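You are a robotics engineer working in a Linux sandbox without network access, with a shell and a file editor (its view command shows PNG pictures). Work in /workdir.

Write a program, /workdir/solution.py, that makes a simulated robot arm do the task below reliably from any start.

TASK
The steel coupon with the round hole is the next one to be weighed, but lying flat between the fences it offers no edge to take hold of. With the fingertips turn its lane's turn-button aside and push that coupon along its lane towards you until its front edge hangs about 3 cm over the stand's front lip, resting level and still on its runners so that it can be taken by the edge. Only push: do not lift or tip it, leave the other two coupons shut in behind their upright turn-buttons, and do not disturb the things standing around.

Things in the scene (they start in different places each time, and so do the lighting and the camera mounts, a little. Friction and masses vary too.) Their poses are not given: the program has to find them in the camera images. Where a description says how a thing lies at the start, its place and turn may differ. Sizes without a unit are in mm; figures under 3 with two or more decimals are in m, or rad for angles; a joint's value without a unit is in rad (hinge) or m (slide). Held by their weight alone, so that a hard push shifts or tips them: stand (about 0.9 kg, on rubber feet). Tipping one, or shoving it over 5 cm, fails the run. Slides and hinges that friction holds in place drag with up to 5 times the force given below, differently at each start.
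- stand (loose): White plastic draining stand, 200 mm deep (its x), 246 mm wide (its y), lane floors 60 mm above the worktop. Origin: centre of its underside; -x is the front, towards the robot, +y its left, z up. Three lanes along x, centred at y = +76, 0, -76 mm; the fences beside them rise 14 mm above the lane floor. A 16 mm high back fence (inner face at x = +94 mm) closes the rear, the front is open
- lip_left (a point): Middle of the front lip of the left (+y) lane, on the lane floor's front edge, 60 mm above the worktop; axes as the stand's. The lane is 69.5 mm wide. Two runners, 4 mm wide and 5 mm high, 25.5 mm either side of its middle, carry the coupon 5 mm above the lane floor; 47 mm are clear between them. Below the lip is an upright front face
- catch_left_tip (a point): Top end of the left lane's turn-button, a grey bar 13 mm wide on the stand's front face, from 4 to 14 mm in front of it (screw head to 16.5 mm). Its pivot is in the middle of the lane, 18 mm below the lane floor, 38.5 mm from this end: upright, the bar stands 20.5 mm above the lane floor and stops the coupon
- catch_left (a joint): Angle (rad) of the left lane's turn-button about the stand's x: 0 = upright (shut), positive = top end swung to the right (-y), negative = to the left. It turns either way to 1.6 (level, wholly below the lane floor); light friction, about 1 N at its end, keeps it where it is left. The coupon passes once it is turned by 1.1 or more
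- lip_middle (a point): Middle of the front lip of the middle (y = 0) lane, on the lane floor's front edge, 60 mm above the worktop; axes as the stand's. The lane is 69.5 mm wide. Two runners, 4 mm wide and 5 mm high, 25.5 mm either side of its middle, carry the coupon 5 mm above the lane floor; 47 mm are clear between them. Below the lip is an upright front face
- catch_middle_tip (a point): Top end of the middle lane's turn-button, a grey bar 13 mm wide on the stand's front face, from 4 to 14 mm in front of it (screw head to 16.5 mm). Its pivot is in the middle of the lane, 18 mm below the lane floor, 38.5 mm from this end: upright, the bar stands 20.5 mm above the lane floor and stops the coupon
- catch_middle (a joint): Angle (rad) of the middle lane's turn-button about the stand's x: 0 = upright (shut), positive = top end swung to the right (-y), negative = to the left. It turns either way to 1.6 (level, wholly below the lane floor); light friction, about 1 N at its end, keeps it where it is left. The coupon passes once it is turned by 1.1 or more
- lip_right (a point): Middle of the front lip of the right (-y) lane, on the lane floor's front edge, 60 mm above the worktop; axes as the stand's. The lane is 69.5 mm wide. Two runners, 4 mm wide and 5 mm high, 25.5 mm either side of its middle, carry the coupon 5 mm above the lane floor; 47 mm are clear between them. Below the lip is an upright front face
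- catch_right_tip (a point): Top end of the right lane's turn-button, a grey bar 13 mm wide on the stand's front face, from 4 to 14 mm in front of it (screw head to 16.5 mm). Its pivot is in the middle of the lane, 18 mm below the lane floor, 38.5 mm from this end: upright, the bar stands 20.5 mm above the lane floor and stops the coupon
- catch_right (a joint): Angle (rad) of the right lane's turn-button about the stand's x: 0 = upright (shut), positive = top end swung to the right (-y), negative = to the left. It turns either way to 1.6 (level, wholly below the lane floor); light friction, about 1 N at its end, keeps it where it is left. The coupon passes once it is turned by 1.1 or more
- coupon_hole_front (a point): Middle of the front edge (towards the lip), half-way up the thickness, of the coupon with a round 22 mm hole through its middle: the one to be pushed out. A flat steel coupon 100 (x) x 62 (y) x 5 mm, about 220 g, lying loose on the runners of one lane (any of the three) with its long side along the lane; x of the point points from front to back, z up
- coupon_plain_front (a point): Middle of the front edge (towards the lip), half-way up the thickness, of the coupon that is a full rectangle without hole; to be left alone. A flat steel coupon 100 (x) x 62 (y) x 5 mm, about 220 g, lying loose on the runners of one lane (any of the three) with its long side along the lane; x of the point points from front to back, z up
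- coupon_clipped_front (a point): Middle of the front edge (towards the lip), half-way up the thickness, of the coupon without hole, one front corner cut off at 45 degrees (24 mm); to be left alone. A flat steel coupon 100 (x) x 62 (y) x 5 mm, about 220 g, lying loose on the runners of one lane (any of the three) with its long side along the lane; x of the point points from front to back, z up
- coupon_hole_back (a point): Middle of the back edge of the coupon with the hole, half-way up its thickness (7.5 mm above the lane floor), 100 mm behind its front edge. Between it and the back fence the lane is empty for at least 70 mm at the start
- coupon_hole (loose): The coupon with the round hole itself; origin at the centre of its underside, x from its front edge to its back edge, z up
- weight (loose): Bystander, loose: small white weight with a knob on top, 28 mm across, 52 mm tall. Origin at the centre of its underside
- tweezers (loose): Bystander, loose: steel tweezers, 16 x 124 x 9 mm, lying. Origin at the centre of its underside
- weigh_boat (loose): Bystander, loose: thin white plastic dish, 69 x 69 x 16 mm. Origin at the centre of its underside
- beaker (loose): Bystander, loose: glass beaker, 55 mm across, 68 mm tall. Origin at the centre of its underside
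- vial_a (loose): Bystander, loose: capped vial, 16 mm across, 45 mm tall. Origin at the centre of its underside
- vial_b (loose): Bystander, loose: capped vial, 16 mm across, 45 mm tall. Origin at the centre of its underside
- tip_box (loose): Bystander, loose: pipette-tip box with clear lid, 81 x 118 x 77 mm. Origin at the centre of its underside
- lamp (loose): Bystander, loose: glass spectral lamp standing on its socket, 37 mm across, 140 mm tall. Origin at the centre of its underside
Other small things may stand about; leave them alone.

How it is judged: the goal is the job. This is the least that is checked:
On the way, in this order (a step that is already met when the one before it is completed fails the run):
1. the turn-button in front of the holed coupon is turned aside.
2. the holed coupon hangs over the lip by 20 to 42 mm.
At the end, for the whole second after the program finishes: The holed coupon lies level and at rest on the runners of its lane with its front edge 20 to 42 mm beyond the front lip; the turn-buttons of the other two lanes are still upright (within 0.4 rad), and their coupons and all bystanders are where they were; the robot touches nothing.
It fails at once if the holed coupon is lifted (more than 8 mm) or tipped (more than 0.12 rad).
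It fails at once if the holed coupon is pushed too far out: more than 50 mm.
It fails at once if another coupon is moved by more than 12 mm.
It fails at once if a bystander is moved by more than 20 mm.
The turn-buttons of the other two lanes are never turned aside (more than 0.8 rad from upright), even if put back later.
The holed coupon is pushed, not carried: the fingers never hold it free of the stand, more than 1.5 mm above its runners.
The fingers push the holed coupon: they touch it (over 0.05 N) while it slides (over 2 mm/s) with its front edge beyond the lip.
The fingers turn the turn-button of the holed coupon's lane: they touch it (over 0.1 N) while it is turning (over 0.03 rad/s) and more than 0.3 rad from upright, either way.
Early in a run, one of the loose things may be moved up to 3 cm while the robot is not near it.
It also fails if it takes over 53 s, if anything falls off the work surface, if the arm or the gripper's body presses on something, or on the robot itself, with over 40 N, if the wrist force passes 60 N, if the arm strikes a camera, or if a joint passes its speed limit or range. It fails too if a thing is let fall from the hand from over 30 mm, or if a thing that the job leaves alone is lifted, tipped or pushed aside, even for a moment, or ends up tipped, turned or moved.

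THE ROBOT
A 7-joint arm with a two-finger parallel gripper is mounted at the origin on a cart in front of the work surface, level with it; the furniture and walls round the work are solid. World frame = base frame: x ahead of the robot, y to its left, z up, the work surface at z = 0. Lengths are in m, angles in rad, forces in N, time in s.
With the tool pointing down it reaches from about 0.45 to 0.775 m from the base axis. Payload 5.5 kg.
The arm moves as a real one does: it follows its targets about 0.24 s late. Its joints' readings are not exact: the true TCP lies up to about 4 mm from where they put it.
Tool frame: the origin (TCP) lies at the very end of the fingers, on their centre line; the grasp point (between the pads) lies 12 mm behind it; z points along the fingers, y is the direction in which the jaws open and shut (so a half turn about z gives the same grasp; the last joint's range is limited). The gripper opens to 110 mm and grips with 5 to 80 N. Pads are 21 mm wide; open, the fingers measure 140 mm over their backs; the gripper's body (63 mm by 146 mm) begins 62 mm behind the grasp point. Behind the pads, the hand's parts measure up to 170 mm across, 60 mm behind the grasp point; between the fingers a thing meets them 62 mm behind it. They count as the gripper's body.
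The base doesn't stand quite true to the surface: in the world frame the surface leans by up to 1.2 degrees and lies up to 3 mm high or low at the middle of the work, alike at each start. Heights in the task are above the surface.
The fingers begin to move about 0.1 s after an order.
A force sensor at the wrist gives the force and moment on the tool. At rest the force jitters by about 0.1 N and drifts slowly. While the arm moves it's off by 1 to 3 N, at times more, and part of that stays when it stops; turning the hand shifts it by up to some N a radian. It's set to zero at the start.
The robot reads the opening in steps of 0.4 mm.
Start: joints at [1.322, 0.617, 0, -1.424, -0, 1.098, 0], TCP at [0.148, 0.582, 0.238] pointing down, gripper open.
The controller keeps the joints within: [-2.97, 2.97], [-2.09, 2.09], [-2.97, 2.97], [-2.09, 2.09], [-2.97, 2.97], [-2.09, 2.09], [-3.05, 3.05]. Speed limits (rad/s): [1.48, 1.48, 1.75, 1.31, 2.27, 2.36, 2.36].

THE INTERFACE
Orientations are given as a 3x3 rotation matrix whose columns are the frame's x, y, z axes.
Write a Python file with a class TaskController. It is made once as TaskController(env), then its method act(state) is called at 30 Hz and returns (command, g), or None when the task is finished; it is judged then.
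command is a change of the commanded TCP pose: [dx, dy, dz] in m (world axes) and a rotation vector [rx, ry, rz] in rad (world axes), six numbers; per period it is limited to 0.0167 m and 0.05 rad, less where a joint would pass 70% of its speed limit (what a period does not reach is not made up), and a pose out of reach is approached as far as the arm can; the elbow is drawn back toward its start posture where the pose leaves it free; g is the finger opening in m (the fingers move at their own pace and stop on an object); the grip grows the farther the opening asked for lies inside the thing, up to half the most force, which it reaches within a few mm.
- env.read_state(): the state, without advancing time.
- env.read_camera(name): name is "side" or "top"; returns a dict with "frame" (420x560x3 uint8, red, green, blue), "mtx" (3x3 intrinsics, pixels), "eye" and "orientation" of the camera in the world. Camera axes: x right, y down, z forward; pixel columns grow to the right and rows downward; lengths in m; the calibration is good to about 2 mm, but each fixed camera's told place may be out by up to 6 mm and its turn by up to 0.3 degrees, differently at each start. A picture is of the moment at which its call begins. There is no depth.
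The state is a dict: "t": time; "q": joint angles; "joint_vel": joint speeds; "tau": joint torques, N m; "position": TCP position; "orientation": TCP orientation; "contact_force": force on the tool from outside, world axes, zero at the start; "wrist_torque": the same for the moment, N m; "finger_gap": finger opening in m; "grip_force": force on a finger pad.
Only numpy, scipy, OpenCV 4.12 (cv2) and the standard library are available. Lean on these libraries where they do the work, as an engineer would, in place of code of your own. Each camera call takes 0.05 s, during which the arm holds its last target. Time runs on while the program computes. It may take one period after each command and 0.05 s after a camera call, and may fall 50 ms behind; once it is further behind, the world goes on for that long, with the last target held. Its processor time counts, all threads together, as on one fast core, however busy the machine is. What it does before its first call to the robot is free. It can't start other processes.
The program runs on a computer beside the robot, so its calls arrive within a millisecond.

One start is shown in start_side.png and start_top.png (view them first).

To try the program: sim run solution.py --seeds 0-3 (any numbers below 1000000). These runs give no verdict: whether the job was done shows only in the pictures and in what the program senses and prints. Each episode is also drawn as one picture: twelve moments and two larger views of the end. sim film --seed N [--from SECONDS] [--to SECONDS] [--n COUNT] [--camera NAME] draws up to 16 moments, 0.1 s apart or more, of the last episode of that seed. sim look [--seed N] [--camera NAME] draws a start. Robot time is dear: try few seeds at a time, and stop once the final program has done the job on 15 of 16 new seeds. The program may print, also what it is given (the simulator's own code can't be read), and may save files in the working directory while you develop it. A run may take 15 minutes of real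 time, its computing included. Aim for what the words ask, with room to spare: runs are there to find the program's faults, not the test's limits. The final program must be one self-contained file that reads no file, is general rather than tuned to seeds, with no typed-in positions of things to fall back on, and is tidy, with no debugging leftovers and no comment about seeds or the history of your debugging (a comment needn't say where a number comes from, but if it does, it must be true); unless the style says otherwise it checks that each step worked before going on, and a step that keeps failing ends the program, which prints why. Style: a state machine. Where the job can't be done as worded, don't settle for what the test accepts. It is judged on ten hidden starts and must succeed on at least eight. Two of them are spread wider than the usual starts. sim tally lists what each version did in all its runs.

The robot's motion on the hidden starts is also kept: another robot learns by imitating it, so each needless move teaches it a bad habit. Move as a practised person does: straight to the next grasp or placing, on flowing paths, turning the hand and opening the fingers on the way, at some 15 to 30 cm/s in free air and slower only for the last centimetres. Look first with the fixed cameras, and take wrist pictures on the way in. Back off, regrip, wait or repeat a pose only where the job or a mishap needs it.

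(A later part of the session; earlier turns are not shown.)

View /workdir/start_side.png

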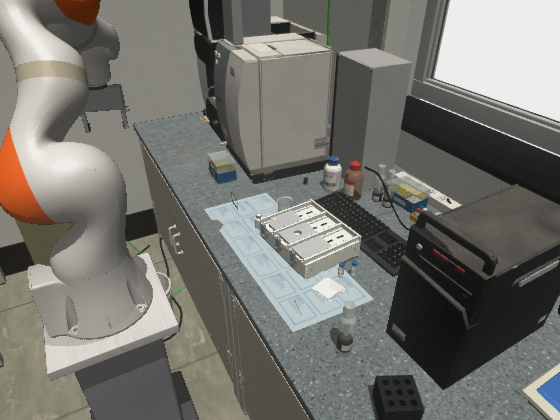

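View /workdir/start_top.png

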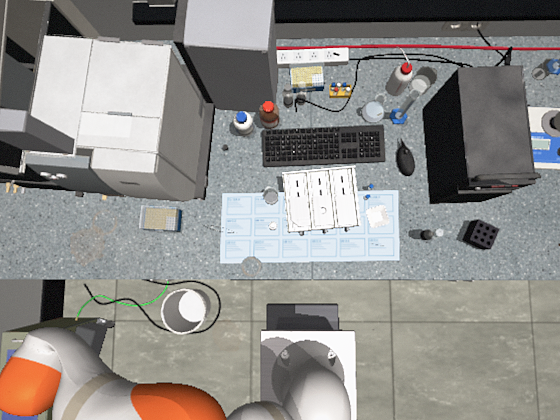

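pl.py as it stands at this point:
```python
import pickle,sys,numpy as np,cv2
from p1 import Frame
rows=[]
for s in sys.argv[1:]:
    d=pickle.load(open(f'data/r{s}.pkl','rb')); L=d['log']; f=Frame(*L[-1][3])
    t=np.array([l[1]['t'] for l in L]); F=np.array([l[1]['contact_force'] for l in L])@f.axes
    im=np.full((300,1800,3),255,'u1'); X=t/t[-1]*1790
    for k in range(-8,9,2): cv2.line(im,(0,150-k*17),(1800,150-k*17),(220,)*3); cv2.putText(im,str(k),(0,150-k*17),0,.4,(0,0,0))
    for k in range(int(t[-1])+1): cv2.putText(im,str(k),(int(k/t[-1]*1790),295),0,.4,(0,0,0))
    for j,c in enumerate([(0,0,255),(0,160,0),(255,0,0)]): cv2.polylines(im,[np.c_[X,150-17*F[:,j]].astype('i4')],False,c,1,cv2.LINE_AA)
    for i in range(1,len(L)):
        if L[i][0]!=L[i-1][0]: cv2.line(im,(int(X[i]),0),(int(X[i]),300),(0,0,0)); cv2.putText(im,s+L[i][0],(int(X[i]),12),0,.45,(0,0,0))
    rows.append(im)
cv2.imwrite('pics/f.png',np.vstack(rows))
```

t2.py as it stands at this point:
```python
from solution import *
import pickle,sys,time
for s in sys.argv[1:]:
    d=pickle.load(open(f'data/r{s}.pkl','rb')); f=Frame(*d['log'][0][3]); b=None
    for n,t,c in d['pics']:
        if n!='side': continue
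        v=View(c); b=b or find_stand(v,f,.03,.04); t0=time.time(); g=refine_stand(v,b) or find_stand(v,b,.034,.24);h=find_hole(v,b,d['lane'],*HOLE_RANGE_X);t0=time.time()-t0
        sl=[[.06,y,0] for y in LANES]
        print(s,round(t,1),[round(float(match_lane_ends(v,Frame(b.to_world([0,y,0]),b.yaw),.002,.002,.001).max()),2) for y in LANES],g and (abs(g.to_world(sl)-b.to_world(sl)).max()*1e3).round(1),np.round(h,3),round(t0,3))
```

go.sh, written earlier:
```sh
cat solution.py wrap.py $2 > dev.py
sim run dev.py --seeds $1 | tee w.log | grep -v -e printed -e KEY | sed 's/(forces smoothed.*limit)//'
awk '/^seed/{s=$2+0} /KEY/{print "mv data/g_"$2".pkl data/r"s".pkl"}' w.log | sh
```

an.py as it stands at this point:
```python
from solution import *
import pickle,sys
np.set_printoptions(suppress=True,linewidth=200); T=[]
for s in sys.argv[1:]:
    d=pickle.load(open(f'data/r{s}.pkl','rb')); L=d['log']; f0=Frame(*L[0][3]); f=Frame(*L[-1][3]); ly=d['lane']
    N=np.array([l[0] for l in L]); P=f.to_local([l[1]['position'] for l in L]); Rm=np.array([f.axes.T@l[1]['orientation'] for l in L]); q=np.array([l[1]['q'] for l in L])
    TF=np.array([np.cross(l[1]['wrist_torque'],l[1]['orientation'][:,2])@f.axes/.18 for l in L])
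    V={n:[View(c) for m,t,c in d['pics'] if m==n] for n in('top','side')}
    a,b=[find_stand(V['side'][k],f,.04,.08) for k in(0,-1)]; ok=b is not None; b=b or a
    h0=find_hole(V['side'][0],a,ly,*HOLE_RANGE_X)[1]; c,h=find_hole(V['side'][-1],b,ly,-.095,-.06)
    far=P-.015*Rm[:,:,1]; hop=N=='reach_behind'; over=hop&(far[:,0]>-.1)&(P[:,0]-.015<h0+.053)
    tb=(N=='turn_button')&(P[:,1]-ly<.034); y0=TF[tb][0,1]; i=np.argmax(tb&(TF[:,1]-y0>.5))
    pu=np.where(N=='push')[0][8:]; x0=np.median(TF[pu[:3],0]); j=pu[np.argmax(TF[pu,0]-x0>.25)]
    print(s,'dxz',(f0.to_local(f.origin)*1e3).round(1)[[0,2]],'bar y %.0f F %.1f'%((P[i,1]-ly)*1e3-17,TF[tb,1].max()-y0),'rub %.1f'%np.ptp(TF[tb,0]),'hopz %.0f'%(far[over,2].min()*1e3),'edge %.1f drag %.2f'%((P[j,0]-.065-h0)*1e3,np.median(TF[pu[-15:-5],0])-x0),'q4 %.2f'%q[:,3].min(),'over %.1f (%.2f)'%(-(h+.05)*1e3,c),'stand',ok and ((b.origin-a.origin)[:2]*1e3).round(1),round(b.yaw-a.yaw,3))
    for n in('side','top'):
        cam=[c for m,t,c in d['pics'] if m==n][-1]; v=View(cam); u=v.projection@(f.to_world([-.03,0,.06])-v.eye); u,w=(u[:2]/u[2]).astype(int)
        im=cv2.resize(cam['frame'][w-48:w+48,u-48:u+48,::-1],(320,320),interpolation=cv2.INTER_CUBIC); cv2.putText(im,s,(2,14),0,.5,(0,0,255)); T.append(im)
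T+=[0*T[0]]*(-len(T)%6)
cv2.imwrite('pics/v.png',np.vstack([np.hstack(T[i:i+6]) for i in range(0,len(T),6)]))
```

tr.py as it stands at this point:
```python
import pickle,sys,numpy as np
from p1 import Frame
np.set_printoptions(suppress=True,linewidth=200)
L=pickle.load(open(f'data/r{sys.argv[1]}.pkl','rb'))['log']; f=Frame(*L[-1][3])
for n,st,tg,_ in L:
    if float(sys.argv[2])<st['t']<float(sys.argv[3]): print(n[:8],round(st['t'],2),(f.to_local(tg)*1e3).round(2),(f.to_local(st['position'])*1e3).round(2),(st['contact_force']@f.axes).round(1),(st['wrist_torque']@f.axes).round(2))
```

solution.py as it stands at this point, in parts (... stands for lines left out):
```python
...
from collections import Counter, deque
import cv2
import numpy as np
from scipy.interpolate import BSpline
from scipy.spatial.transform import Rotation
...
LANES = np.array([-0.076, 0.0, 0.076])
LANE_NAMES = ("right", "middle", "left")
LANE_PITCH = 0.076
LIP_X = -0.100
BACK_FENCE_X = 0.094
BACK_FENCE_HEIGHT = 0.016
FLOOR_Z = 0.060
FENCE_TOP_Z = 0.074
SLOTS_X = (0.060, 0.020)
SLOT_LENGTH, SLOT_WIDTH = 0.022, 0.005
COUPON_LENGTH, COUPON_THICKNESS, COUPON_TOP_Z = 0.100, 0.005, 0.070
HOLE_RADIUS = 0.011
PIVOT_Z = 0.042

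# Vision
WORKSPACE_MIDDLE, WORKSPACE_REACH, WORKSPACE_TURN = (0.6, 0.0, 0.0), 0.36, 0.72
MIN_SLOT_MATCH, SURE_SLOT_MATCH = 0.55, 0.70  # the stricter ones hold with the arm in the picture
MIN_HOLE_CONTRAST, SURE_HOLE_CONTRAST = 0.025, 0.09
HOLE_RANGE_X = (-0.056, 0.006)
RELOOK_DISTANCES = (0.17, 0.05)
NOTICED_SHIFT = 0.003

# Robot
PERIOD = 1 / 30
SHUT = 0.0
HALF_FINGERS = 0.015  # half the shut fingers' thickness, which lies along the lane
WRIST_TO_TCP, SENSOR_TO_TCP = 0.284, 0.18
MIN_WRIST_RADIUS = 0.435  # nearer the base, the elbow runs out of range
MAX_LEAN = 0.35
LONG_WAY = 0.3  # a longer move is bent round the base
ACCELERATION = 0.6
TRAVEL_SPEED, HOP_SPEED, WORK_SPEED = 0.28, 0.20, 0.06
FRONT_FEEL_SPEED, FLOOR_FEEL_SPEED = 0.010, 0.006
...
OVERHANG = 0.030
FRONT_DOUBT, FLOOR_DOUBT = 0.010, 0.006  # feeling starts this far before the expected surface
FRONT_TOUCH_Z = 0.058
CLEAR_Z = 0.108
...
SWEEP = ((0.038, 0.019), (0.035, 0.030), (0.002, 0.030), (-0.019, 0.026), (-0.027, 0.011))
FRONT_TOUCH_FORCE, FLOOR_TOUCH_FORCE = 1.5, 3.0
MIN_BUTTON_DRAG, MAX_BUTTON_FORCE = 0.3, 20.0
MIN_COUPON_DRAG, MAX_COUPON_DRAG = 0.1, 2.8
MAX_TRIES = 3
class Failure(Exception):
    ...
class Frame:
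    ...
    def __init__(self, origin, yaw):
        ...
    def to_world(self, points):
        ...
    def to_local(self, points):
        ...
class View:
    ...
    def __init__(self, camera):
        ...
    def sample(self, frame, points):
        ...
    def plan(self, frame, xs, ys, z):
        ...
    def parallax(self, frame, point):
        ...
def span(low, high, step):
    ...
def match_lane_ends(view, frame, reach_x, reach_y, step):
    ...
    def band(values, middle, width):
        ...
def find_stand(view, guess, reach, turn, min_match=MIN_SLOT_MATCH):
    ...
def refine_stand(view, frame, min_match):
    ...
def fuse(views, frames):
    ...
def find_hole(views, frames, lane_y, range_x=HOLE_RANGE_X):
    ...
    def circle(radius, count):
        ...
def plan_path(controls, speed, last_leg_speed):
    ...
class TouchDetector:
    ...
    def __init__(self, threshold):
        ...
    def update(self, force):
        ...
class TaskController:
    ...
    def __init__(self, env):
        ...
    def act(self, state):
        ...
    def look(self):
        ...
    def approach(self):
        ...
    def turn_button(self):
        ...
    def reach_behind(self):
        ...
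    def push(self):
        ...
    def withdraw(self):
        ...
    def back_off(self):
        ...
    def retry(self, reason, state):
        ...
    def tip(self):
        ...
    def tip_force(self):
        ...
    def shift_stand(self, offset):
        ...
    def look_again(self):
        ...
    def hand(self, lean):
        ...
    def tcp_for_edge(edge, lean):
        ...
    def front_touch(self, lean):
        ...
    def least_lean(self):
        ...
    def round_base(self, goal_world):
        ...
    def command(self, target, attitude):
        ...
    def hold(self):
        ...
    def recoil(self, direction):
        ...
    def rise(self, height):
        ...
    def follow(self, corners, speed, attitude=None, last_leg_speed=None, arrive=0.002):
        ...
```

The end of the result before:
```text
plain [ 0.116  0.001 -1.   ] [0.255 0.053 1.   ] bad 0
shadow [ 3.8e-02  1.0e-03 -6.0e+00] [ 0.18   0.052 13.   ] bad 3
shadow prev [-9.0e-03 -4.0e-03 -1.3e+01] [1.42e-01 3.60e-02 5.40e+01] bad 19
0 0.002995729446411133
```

```bash
cd /workdir; sed -i "s/find_hole(V\['side'\]\[0\],a,ly,\*HOLE_RANGE_X)/find_hole(V['side'][:1],[a],ly)/; s/find_hole(V\['side'\]\[-1\],b,ly,-.095,-.06)/find_hole(V['side'][-1:],[b],ly,(-.095,-.06))/" an.py; sh go.sh 19,20,44,45,56 away.py | grep -v -e drawn -e "holed coupon"; python3 an.py 19 20 44 45 56; python3 pl.py 19 20 44 45 56
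```

View /workdir/pics/f.png

```text
seed 19: ran (16.04 s, 0.23 s of it while the program computed)
  peaks : {'wrist_N': 18.55, 'joint_speed': 0.36}
    By feel the coupon hangs 29 mm over the lip.
seed 20: ran (16.32 s, 0.23 s of it while the program computed)
  peaks : {'wrist_N': 17.43, 'joint_speed': 0.39}
    By feel the coupon hangs 29 mm over the lip.
seed 44: ran (16.04 s, 0.19 s of it while the program computed)
  peaks : {'wrist_N': 15.35, 'joint_speed': 0.44}
    By feel the coupon hangs 29 mm over the lip.
seed 45: ran (17.02 s, 0.17 s of it while the program computed)
  peaks : {'wrist_N': 14.5, 'joint_speed': 0.47}
    By feel the coupon hangs 29 mm over the lip.
seed 56: ran (16.52 s, 0.2 s of it while the program computed)
  peaks : {'wrist_N': 11.46, 'joint_speed': 0.49}
    By feel the coupon hangs 29 mm over the lip.
5 run
19 dxz [-1.4  0.3] bar y -3 F 4.3 rub 1.4 hopz 96 edge -2.1 drag 0.07 q4 -2.02 over 31.0 (0.24) stand [ 0.2 -0.2] 0.003
20 dxz [2.2 0.5] bar y 5 F 2.4 rub 0.7 hopz 96 edge -2.1 drag 0.26 q4 -2.02 over 29.0 (0.13) stand [0. 0.] 0.0
44 dxz [-1.9  0.7] bar y 5 F 4.3 rub 1.7 hopz 94 edge -3.0 drag 0.18 q4 -2.02 over 29.0 (0.23) stand [0. 0.] 0.0
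45 dxz [2.6 0.2] bar y 1 F 4.7 rub 0.9 hopz 95 edge -2.9 drag 0.17 q4 -1.95 over 29.0 (0.26) stand [-0.   0.2] -0.0
56 dxz [2.  0.9] bar y 1 F 4.2 rub 0.8 hopz 94 edge -1.1 drag 0.24 q4 -1.92 over 29.0 (0.19) stand [ 0.2 -0.3] 0.003
```

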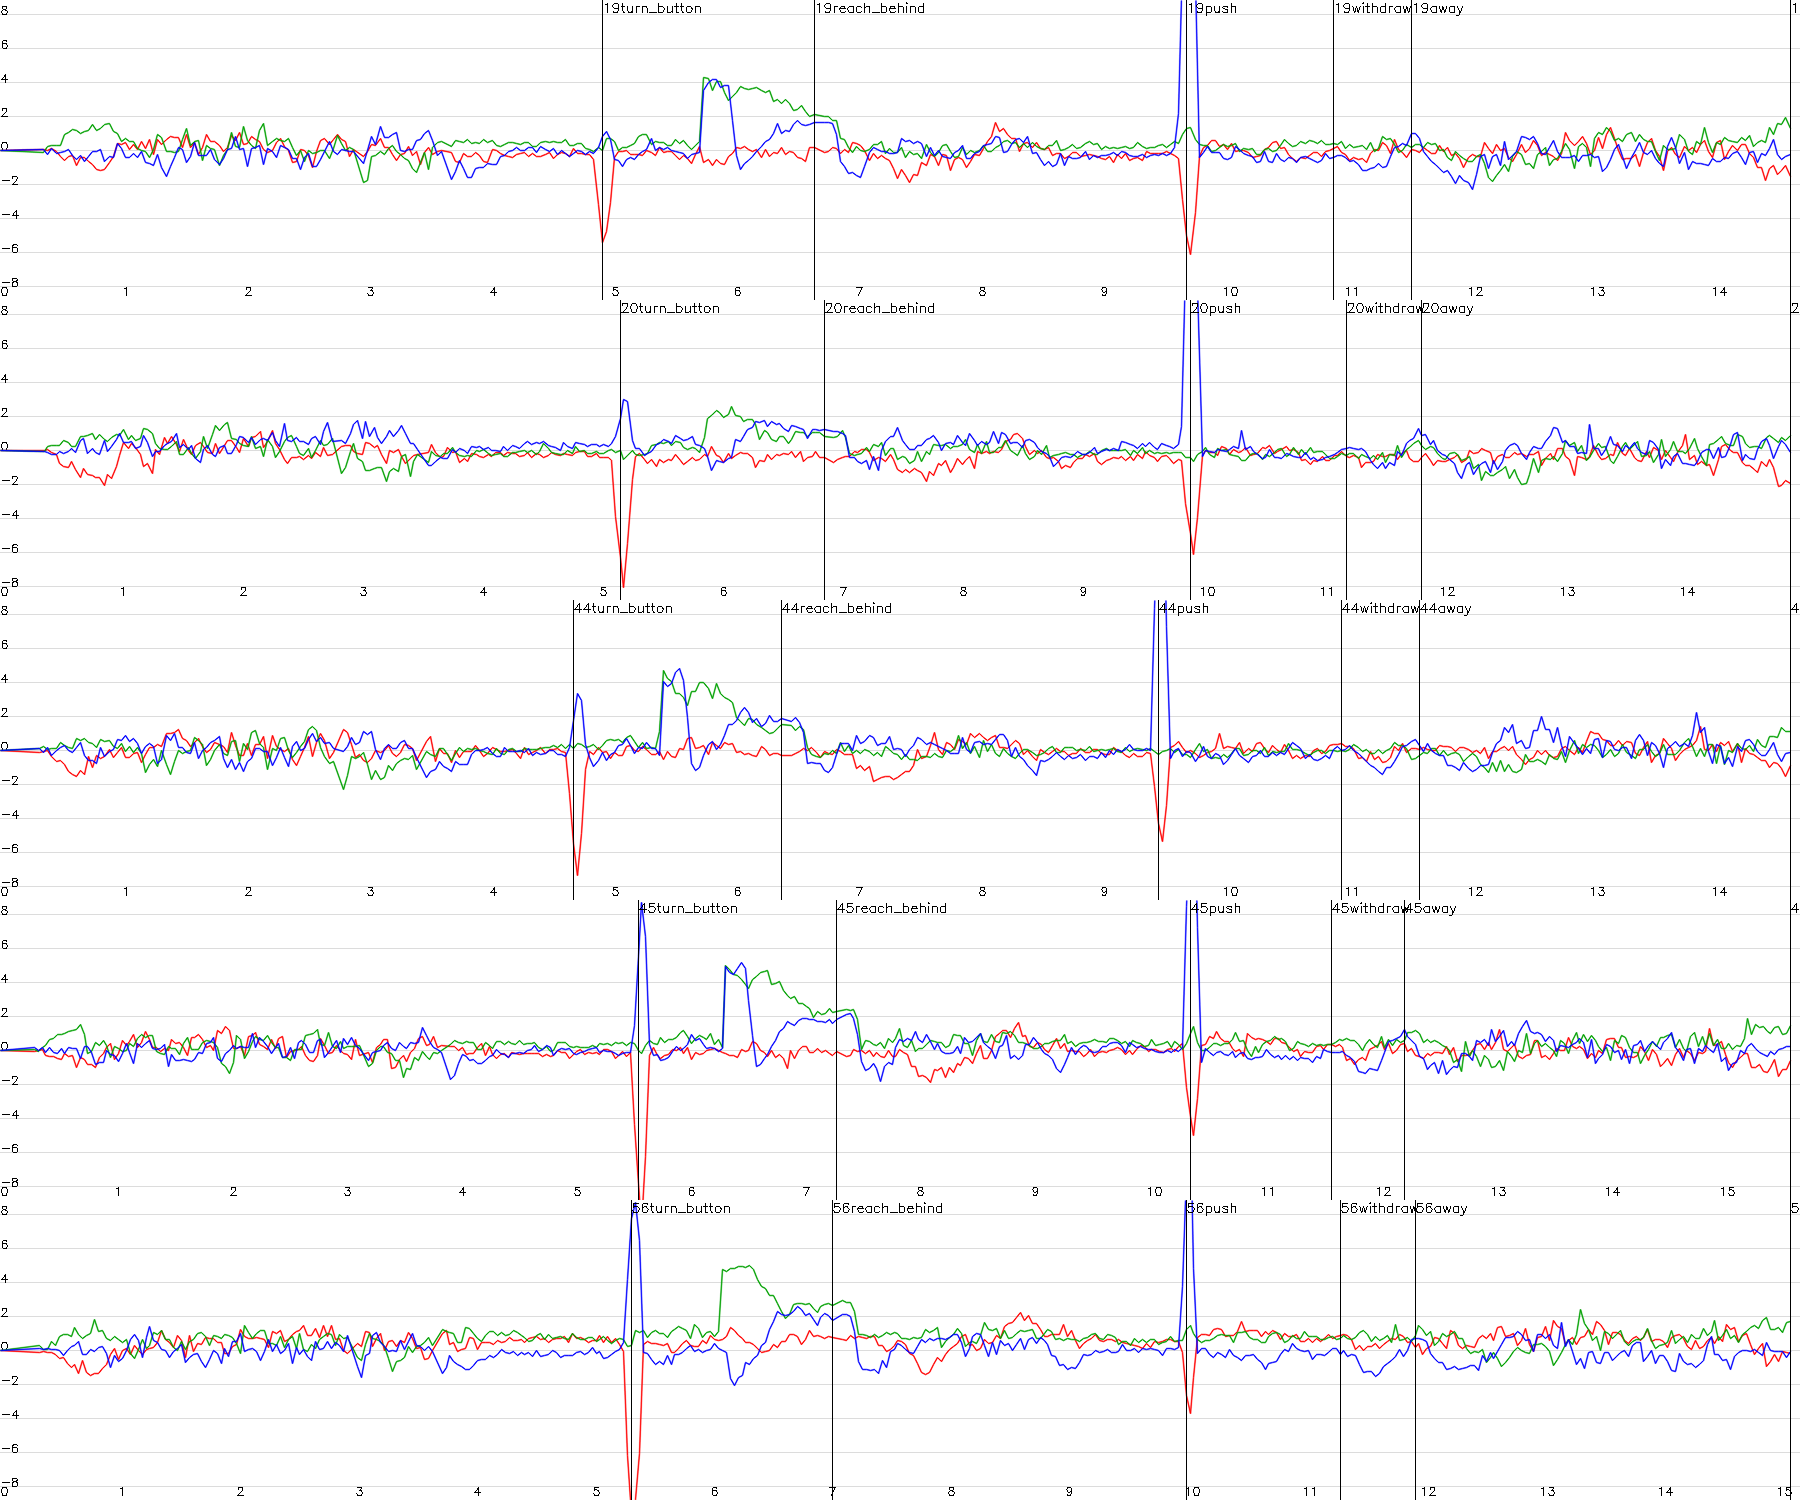

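```bash
cd /workdir; sed -i 's/  # the stricter ones hold with the arm in the picture//; s/^# Vision$/# Vision; the SURE levels hold once the arm may hide part of the stand/' solution.py; awk 'length>100' solution.py; python3 -m pyflakes solution.py 2>/dev/null
sim run solution.py --seeds 1000-1015 | tee f.log | grep -v -e printed -e drawn | sed 's/(forces smoothed.*limit)//'
python3 - <<'E'
import re,cv2,numpy as np
P=re.findall(r'picture: (\S+)',open('/workdir/f.log').read()); print(P[0])
T=[cv2.resize(cv2.imread(p)[850:1020,830:1040],(480,390),interpolation=cv2.INTER_CUBIC) for p in P]
T+=[0*T[0]]*(-len(T)%4)
cv2.imwrite('/workdir/pics/v.png',np.vstack([np.hstack(T[i:i+4]) for i in range(0,len(T),4)])); cv2.imwrite('/workdir/pics/one.png',cv2.imread(P[0]))
E
sim tally
```

View /workdir/pics/v.png

View /workdir/pics/one.png

```text
seed 1000: ran (12.72 s, 0.17 s of it while the program computed)
  peaks : {'wrist_N': 16.06, 'joint_speed': 0.36}
    The holed coupon is in the right lane.
    By feel the coupon hangs 29 mm over the lip.
seed 1001: ran (13.98 s, 0.13 s of it while the program computed)
  peaks : {'wrist_N': 14.32, 'joint_speed': 0.44}
    The holed coupon is in the right lane.
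    By feel the coupon hangs 29 mm over the lip.
seed 1002: ran (13.6 s, 0.15 s of it while the program computed)
  peaks : {'wrist_N': 13.76, 'joint_speed': 0.37}
    The holed coupon is in the middle lane.
    The stand has moved.
    By feel the coupon hangs 29 mm over the lip.
seed 1003: ran (12.94 s, 0.12 s of it while the program computed)
  peaks : {'wrist_N': 12.28, 'joint_speed': 0.53}
    The holed coupon is in the right lane.
    By feel the coupon hangs 29 mm over the lip.
seed 1004: ran (13.57 s, 0.18 s of it while the program computed)
  peaks : {'wrist_N': 13.95, 'joint_speed': 0.44}
    The holed coupon is in the right lane.
    The stand has moved.
    By feel the coupon hangs 29 mm over the lip.
seed 1005: ran (13.29 s, 0.14 s of it while the program computed)
  peaks : {'wrist_N': 13.18, 'joint_speed': 0.42}
    The holed coupon is in the right lane.
    By feel the coupon hangs 29 mm over the lip.
seed 1006: ran (13.66 s, 0.14 s of it while the program computed)
  peaks : {'wrist_N': 13.77, 'joint_speed': 0.42}
    The holed coupon is in the right lane.
    By feel the coupon hangs 29 mm over the lip.
seed 1007: ran (12.5 s, 0.15 s of it while the program computed)
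  peaks : {'wrist_N': 12.88, 'joint_speed': 0.52}
    The holed coupon is in the left lane.
    By feel the coupon hangs 29 mm over the lip.
seed 1008: ran (12.06 s, 0.14 s of it while the program computed)
  peaks : {'wrist_N': 15.64, 'joint_speed': 0.51}
    The holed coupon is in the middle lane.
    By feel the coupon hangs 29 mm over the lip.
seed 1009: ran (13.59 s, 0.14 s of it while the program computed)
  peaks : {'wrist_N': 13.44, 'joint_speed': 0.4}
    The holed coupon is in the middle lane.
    By feel the coupon hangs 29 mm over the lip.
seed 1010: ran (13.26 s, 0.14 s of it while the program computed)
  peaks : {'wrist_N': 15.2, 'joint_speed': 0.44}
    The holed coupon is in the left lane.
    By feel the coupon hangs 29 mm over the lip.
seed 1011: ran (12.46 s, 0.14 s of it while the program computed)
  peaks : {'wrist_N': 13.25, 'joint_speed': 0.49}
    The holed coupon is in the middle lane.
    By feel the coupon hangs 29 mm over the lip.
seed 1012: ran (12.72 s, 0.13 s of it while the program computed)
  peaks : {'wrist_N': 13.46, 'joint_speed': 0.48}
    The holed coupon is in the middle lane.
    By feel the coupon hangs 29 mm over the lip.
seed 1013: ran (14.39 s, 0.17 s of it while the program computed)
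  peaks : {'wrist_N': 12.99, 'joint_speed': 0.4}
    The holed coupon is in the middle lane.
    By feel the coupon hangs 29 mm over the lip.
seed 1014: ran (12.86 s, 0.14 s of it while the program computed)
  peaks : {'wrist_N': 16.04, 'joint_speed': 0.49}
    The holed coupon is in the right lane.
    By feel the coupon hangs 29 mm over the lip.
seed 1015: ran (13.73 s, 0.18 s of it while the program computed)
  peaks : {'wrist_N': 13.36, 'joint_speed': 0.42}
    The holed coupon is in the right lane.
    The stand has moved.
    By feel the coupon hangs 29 mm over the lip.
16 run
/workdir/pics/film_106_1000.png
version 1, grab.py: 6 runs, on seeds 0-5; peak wrist force 0 N, highest fall 0 mm, largest shift of a thing to be left alone 0 mm
version 2, watch.py: 12 runs, on seeds 6-17; peak wrist force 0 N, highest fall 0 mm, largest shift of a thing to be left alone 0 mm
version 3, dev.py: 2 runs, on seeds 0-1; peak wrist force 30 N, highest fall 0 mm, largest shift of a thing to be left alone 0 mm
version 4, dev.py: 2 runs, on seeds 0-1; peak wrist force 30 N, highest fall 0 mm, largest shift of a thing to be left alone 0 mm
version 5, dev.py: 6 runs, on seeds 9-14; peak wrist force 0 N, highest fall 0 mm, largest shift of a thing to be left alone 0 mm
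version 6, dev.py: 6 runs, on seeds 9-14; peak wrist force 17 N, highest fall 0 mm, largest shift of a thing to be left alone 0 mm
version 7, dev.py: 3 runs, on seeds 14-16; peak wrist force 16 N, highest fall 0 mm, largest shift of a thing to be left alone 11 mm
version 8, dev.py: 8 runs, on seeds 14-21; peak wrist force 16 N, highest fall 0 mm, largest shift of a thing to be left alone 0 mm
version 9, grab.py: 40 runs, on seeds 18-57; peak wrist force 0 N, highest fall 0 mm, largest shift of a thing to be left alone 0 mm
version 10, dev.py: 5 runs, on seeds 19-20,44-45,56; peak wrist force 19 N, highest fall 0 mm, largest shift of a thing to be left alone 0 mm
version 11, solution.py as it stands: 16 runs, on seeds 1000-1015; peak wrist force 16 N, highest fall 0 mm, largest shift of a thing to be left alone 13 mm
```

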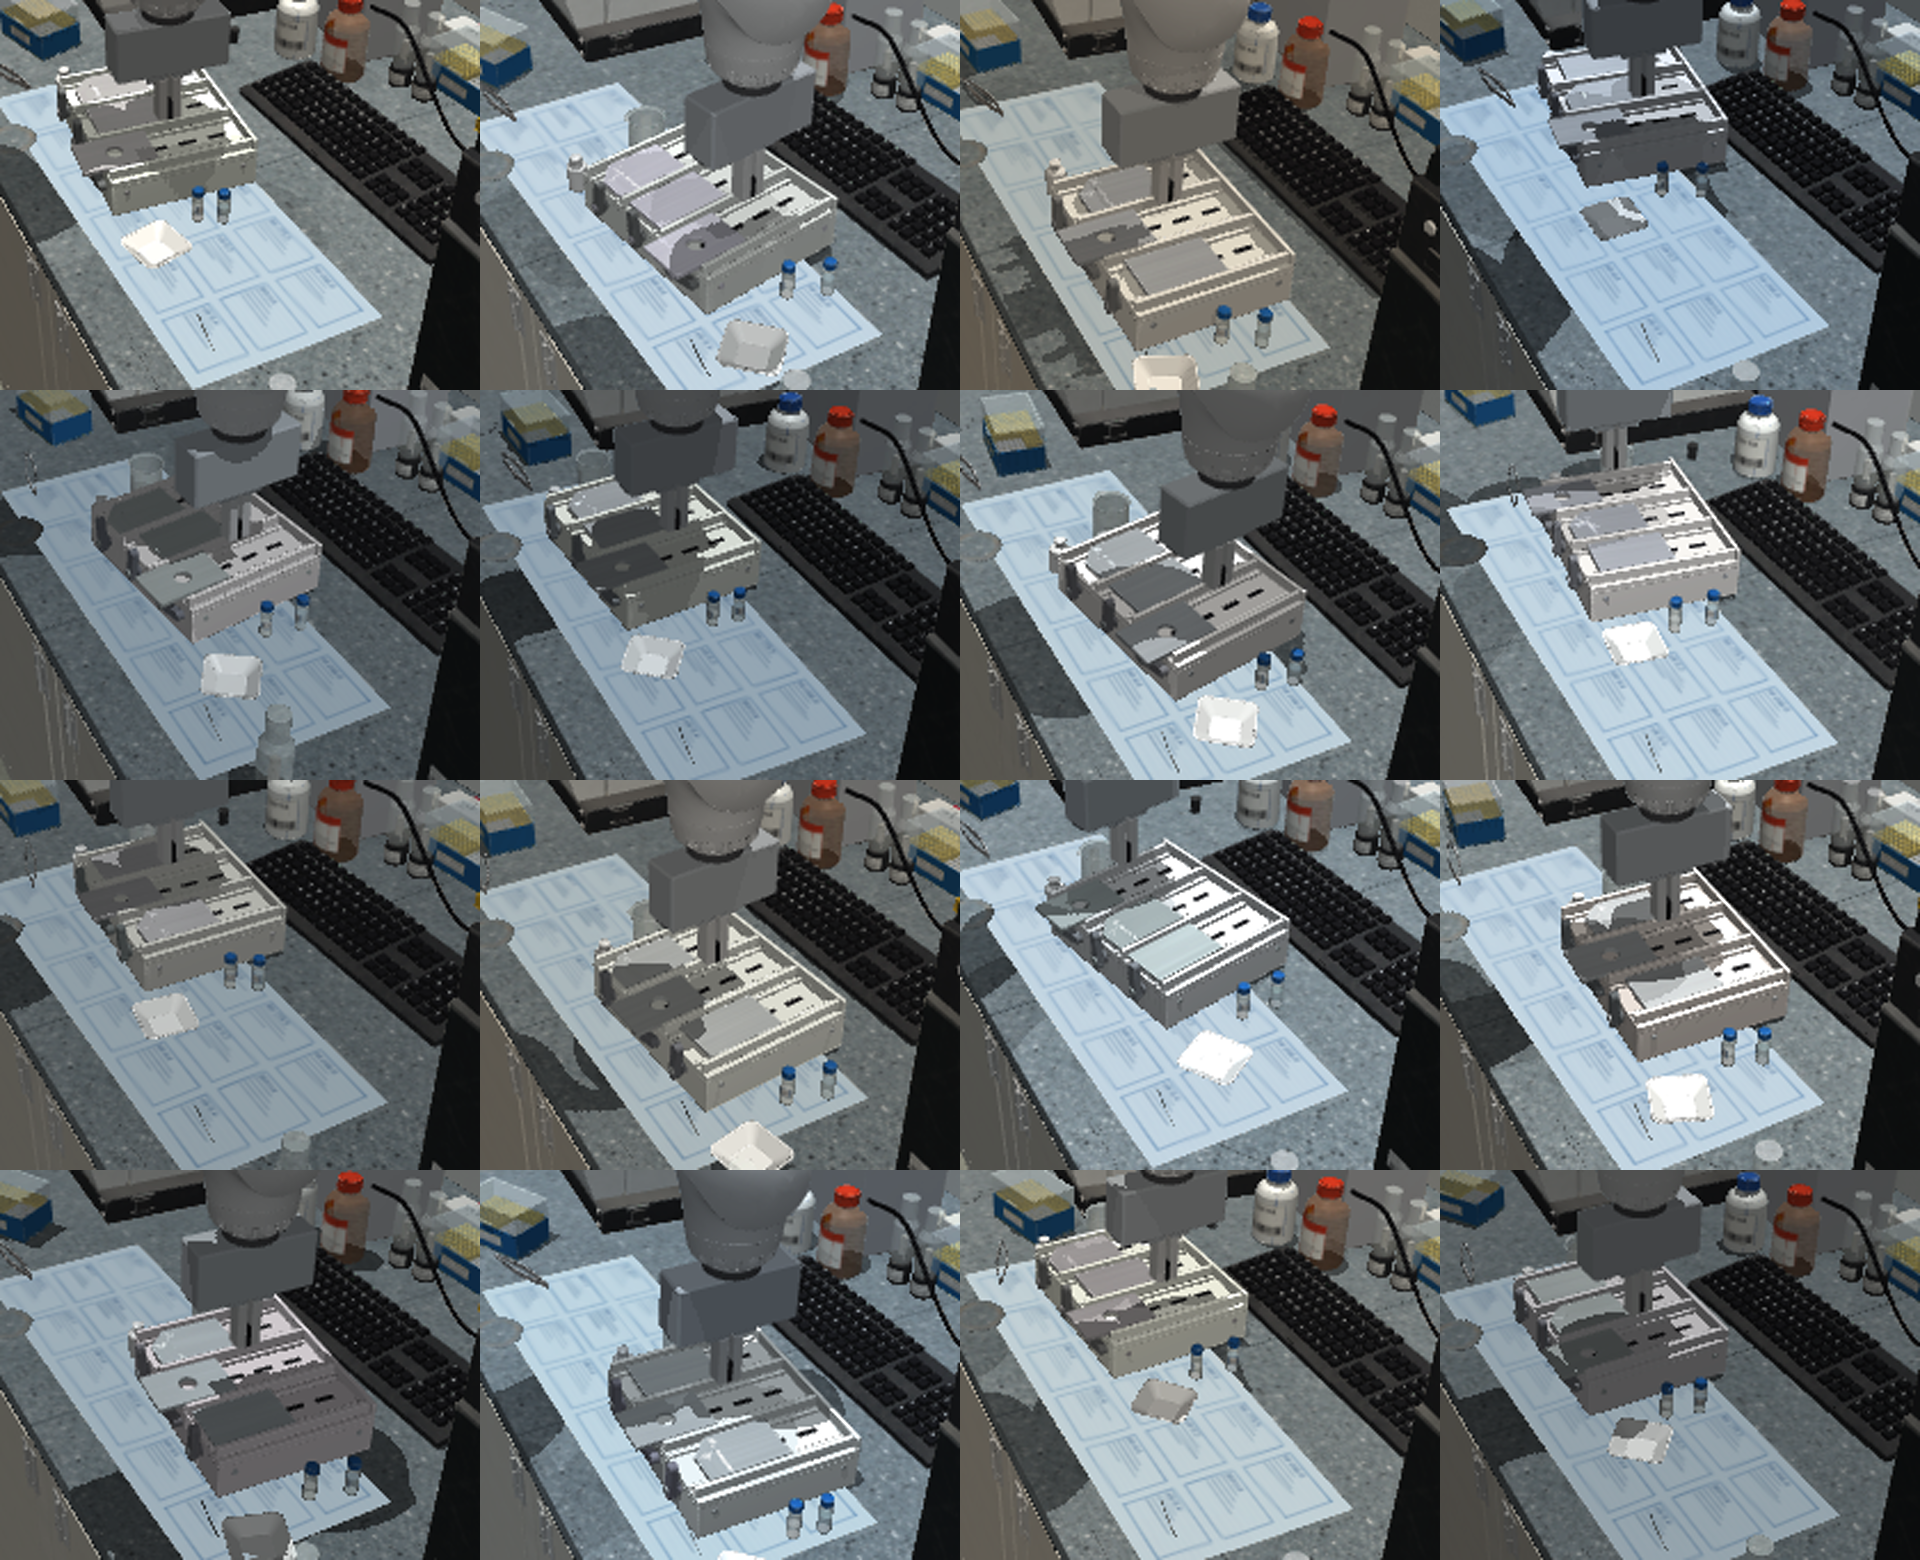

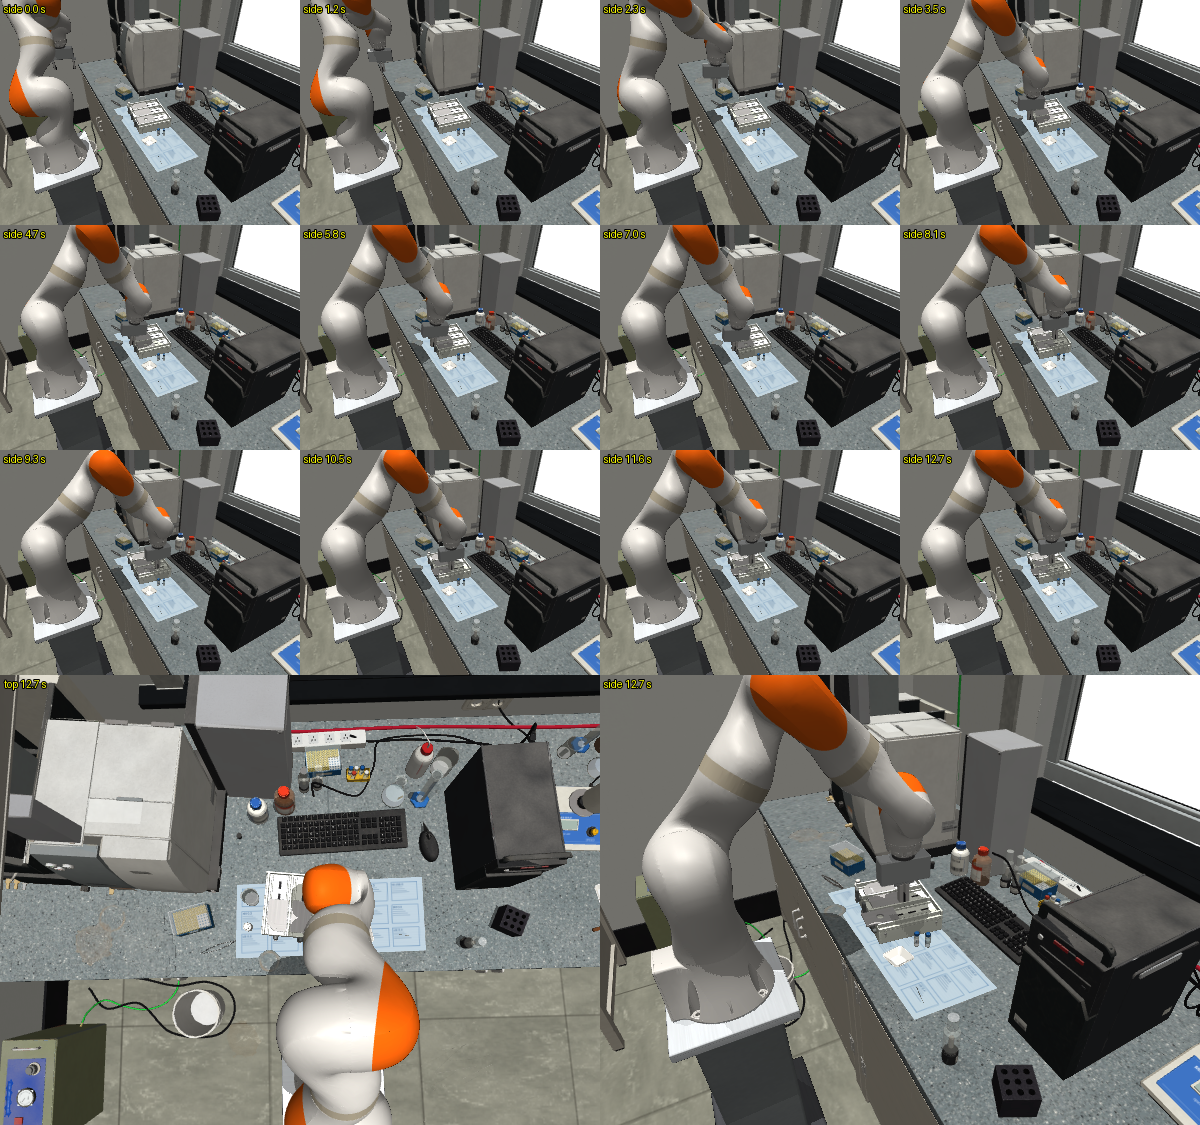

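```bash
cd /workdir; sh go.sh 1002,1004,1015 away.py | grep -v -e drawn -e "holed coupon"; python3 an.py 1002 1004 1015; python3 t2.py 2>/dev/null; python3 pl.py 1002 1004 1015; sed -i 's/f=Frame(\*L\[-1\]\[3\])/f=Frame(*[l for l in L if l[0]=="turn_button"][0][3])/' tr.py; for s in 1002 1004 1015; do python3 tr.py $s 4 9 | grep turn_but | tail -34| awk 'NR%2'; echo; done; sim tally | tail -2
```

View /workdir/pics/f.png

```text
seed 1002: ran (17.07 s, 0.19 s of it while the program computed)
  peaks : {'wrist_N': 13.79, 'joint_speed': 0.37}
    The stand has moved.
    By feel the coupon hangs 29 mm over the lip.
seed 1004: ran (16.92 s, 0.2 s of it while the program computed)
  peaks : {'wrist_N': 13.98, 'joint_speed': 0.44}
    The stand has moved.
    By feel the coupon hangs 29 mm over the lip.
seed 1015: ran (16.83 s, 0.22 s of it while the program computed)
  peaks : {'wrist_N': 14.77, 'joint_speed': 0.42}
    By feel the coupon hangs 29 mm over the lip.
3 run
1002 dxz [-0.1 -0. ] bar y 696 F 0.4 rub 3.0 hopz 95 edge -1.3 drag 0.15 q4 -2.02 over 29.0 (0.13) stand [-1.  -8.1] 0.056
1004 dxz [7.6 0.4] bar y 13 F 3.9 rub 11.6 hopz 93 edge -0.3 drag 0.32 q4 -2.02 over 31.0 (0.19) stand [-0.   0.2] 0.0
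1015 dxz [8.4 0.8] bar y -7 F 4.7 rub 1.6 hopz 94 edge -2.8 drag 0.19 q4 -2.02 over 28.0 (0.28) stand [-0.  -0.2] -0.0
turn_but 5.89 [-120.62   12.26   73.87] [-120.43   27.05   72.25] [ 0.4  0.8 -0. ] [ 0.01 -0.2  -0.01]
turn_but 5.96 [-120.62    8.26   73.73] [-120.47   23.45   72.94] [-0.2  0.3 -0.2] [ 0.01 -0.2   0.01]
turn_but 6.03 [-120.62    4.27   73.5 ] [-120.51   19.87   73.33] [0.7 5.3 0.1] [ 1.01 -0.26 -0.08]
turn_but 6.09 [-120.62    0.28   73.17] [-120.5    16.07   73.52] [ 1.   5.2 -1.4] [ 1.01 -0.35 -0.07]
turn_but 6.16 [-120.62   -3.69   72.71] [-120.55   12.18   73.52] [ 0.5  4.5 -2.6] [ 0.98 -0.3  -0.06]
turn_but 6.22 [-120.62   -7.65   72.1 ] [-120.59    8.21   73.42] [ 0.4  5.3 -1.2] [ 0.92 -0.25 -0.06]
turn_but 6.29 [-120.62  -11.51   71.09] [-120.57    4.24   73.22] [0.4 5.1 0. ] [ 0.97 -0.27 -0.06]
turn_but 6.36 [-120.62  -15.06   69.27] [-120.55    0.29   72.86] [ 0.7  6.1 -1.2] [ 1.03 -0.32 -0.07]
turn_but 6.42 [-120.62  -18.23   66.83] [-120.5    -3.64   72.3 ] [0.5 5.8 0.2] [ 1.01 -0.35 -0.07]
turn_but 6.49 [-120.62  -21.01   63.96] [-120.48   -7.47   71.38] [1.  5.6 0.5] [ 1.03 -0.43 -0.06]
turn_but 6.56 [-120.62  -23.45   60.79] [-120.42  -11.1    69.98] [2.  5.6 0.9] [ 1.08 -0.54 -0.06]
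turn_but 6.62 [-120.62  -25.61   57.42] [-120.36  -14.46   68.08] [1.7 5.5 1.4] [ 1.03 -0.58 -0.05]
turn_but 6.69 [-120.62  -26.94   55.06] [-120.3   -17.48   65.74] [2.3 5.9 2.4] [ 1.04 -0.68 -0.05]
turn_but 6.76 [-120.62  -27.     54.94] [-120.28  -20.28   63.06] [3.4 6.  1.9] [ 1.04 -0.75 -0.05]
turn_but 6.83 [-120.62  -27.     54.94] [-120.31  -22.58   60.41] [2.  4.5 2.3] [ 0.95 -0.63 -0.04]
turn_but 6.89 [-120.62  -27.     54.94] [-120.4   -24.21   58.36] [1.5 4.5 2.3] [ 0.9  -0.52 -0.05]
turn_but 6.96 [-120.62  -27.     54.94] [-120.47  -25.26   57.  ] [1.1 5.  2.3] [ 0.85 -0.41 -0.05]

turn_but 6.23 [-118.21  -61.78   72.11] [-118.02  -47.25   69.98] [0.3 1.  0.3] [-0.01 -0.02  0.  ]
turn_but 6.3 [-118.21  -65.78   72.01] [-118.06  -50.75   70.84] [ 0.6  2.9 -0.1] [ 0.38 -0.05  0.  ]
turn_but 6.37 [-118.21  -69.78   71.83] [-118.08  -54.34   71.38] [1.1 3.3 1.9] [ 0.44 -0.06  0.02]
turn_but 6.43 [-118.21  -73.77   71.55] [-118.07  -58.16   71.68] [1.  2.6 1.2] [ 0.4  -0.09  0.02]
turn_but 6.5 [-118.21  -77.75   71.16] [-118.09  -62.05   71.77] [ 1.1  2.8 -1. ] [ 0.43 -0.1   0.02]
turn_but 6.57 [-118.21  -81.71   70.63] [-118.15  -65.97   71.71] [ 0.5  2.8 -1.1] [ 0.45 -0.02  0.02]
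turn_but 6.63 [-118.21  -85.64   69.89] [-118.17  -69.93   71.54] [ 0.4  2.9 -0.9] [ 0.43 -0.02  0.01]
turn_but 6.7 [-118.21  -89.37   68.46] [-118.16  -73.91   71.26] [0.1 3.1 0.3] [ 0.38 -0.03  0.01]
turn_but 6.77 [-118.21  -92.73   66.3 ] [-118.15  -77.88   70.83] [0.5 2.5 0.5] [ 0.31 -0.02  0.  ]
turn_but 6.83 [-118.21  -95.69   63.61] [-118.13  -81.79   70.1 ] [0.5 1.8 1.1] [ 0.21 -0.03  0.01]
turn_but 6.9 [-118.21  -98.29   60.58] [-118.09  -85.58   68.95] [-0.2  1.5  1.6] [ 0.15 -0.04  0.01]
turn_but 6.97 [-118.21 -100.58   57.3 ] [-118.1   -89.09   67.28] [0.2 1.4 1.4] [ 0.18 -0.04 -0.  ]
turn_but 7.03 [-118.21 -102.47   54.12] [-118.09  -92.3    65.15] [0.  1.3 1. ] [ 0.17 -0.03  0.01]
turn_but 7.1 [-118.21 -103.     53.15] [-118.1   -95.2    62.59] [0.9 1.4 1.2] [ 0.19 -0.04  0.01]
turn_but 7.17 [-118.21 -103.     53.15] [-118.12  -97.74   59.83] [0.4 1.4 1.5] [ 0.17 -0.05  0.01]
turn_but 7.23 [-118.21 -103.     53.15] [-118.16  -99.71   57.44] [0.7 0.9 1. ] [ 0.17 -0.04  0.01]
turn_but 7.3 [-118.21 -103.     53.15] [-118.2  -101.     55.76] [0.5 1.6 0.6] [ 0.17 -0.04  0.02]

turn_but 6.28 [-119.83  -63.76   73.27] [-119.66  -48.96   71.66] [-0.6  0.7  0.7] [ 0.01 -0.14 -0.02]
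turn_but 6.35 [-119.83  -67.76   73.13] [-119.7   -52.57   72.35] [-0.3  0.2  0.4] [ 0.   -0.15 -0.02]
turn_but 6.42 [-119.83  -71.75   72.9 ] [-119.72  -56.35   72.74] [-0.1  0.2  0.3] [-0.01 -0.15  0.01]
turn_but 6.48 [-119.83  -75.74   72.57] [-119.74  -60.22   72.93] [ 0.2  0.4 -0.3] [ 0.01 -0.15 -0.  ]
turn_but 6.55 [-119.83  -79.71   72.11] [-119.73  -64.14   72.96] [-0.1  0.5 -0.2] [-0.   -0.14 -0.  ]
turn_but 6.62 [-119.83  -83.67   71.5 ] [-119.71  -67.92   72.92] [-0.4  4.9  4.4] [ 0.79 -0.06 -0.05]
turn_but 6.68 [-119.83  -87.53   70.48] [-119.67  -71.85   72.73] [0.1 3.8 5.8] [ 0.66 -0.04 -0.04]
turn_but 6.75 [-119.83  -91.08   68.66] [-119.65  -75.83   72.38] [0.2 3.7 3.7] [ 0.63 -0.13 -0.04]
turn_but 6.82 [-119.83  -94.24   66.22] [-119.66  -79.74   71.76] [ 0.8  4.3 -0.7] [ 0.86 -0.31 -0.04]
turn_but 6.88 [-119.83  -97.02   63.34] [-119.7   -83.5    70.78] [0.3 4.  0.1] [ 0.87 -0.23 -0.04]
turn_but 6.95 [-119.83  -99.46   60.18] [-119.72  -87.17   69.36] [0.1 4.5 0.5] [ 0.86 -0.16 -0.03]
turn_but 7.02 [-119.83 -101.62   56.81] [-119.72  -90.53   67.45] [0.3 4.6 1. ] [ 0.85 -0.16 -0.04]
turn_but 7.08 [-119.83 -102.94   54.46] [-119.72  -93.59   65.1 ] [0.2 4.2 0.6] [ 0.86 -0.17 -0.02]
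turn_but 7.15 [-119.83 -103.     54.35] [-119.72  -96.33   62.41] [0.1 4.5 1. ] [ 0.81 -0.17 -0.04]
turn_but 7.22 [-119.83 -103.     54.35] [-119.75  -98.63   59.75] [0.4 3.8 1.1] [ 0.72 -0.18 -0.04]
turn_but 7.28 [-119.83 -103.     54.35] [-119.78 -100.29   57.72] [0.2 3.5 1.5] [ 0.64 -0.16 -0.03]
turn_but 7.35 [-119.83 -103.     54.35] [-119.8  -101.35   56.38] [0.1 3.  1.8] [ 0.5  -0.14 -0.03]

version 11, solution.py as it stands: 16 runs, on seeds 1000-1015; peak wrist force 16 N, highest fall 0 mm, largest shift of a thing to be left alone 13 mm
version 12, dev.py: 3 runs, on seeds 1002,1004,1015; peak wrist force 15 N, highest fall 0 mm, largest shift of a thing to be left alone 13 mm
```

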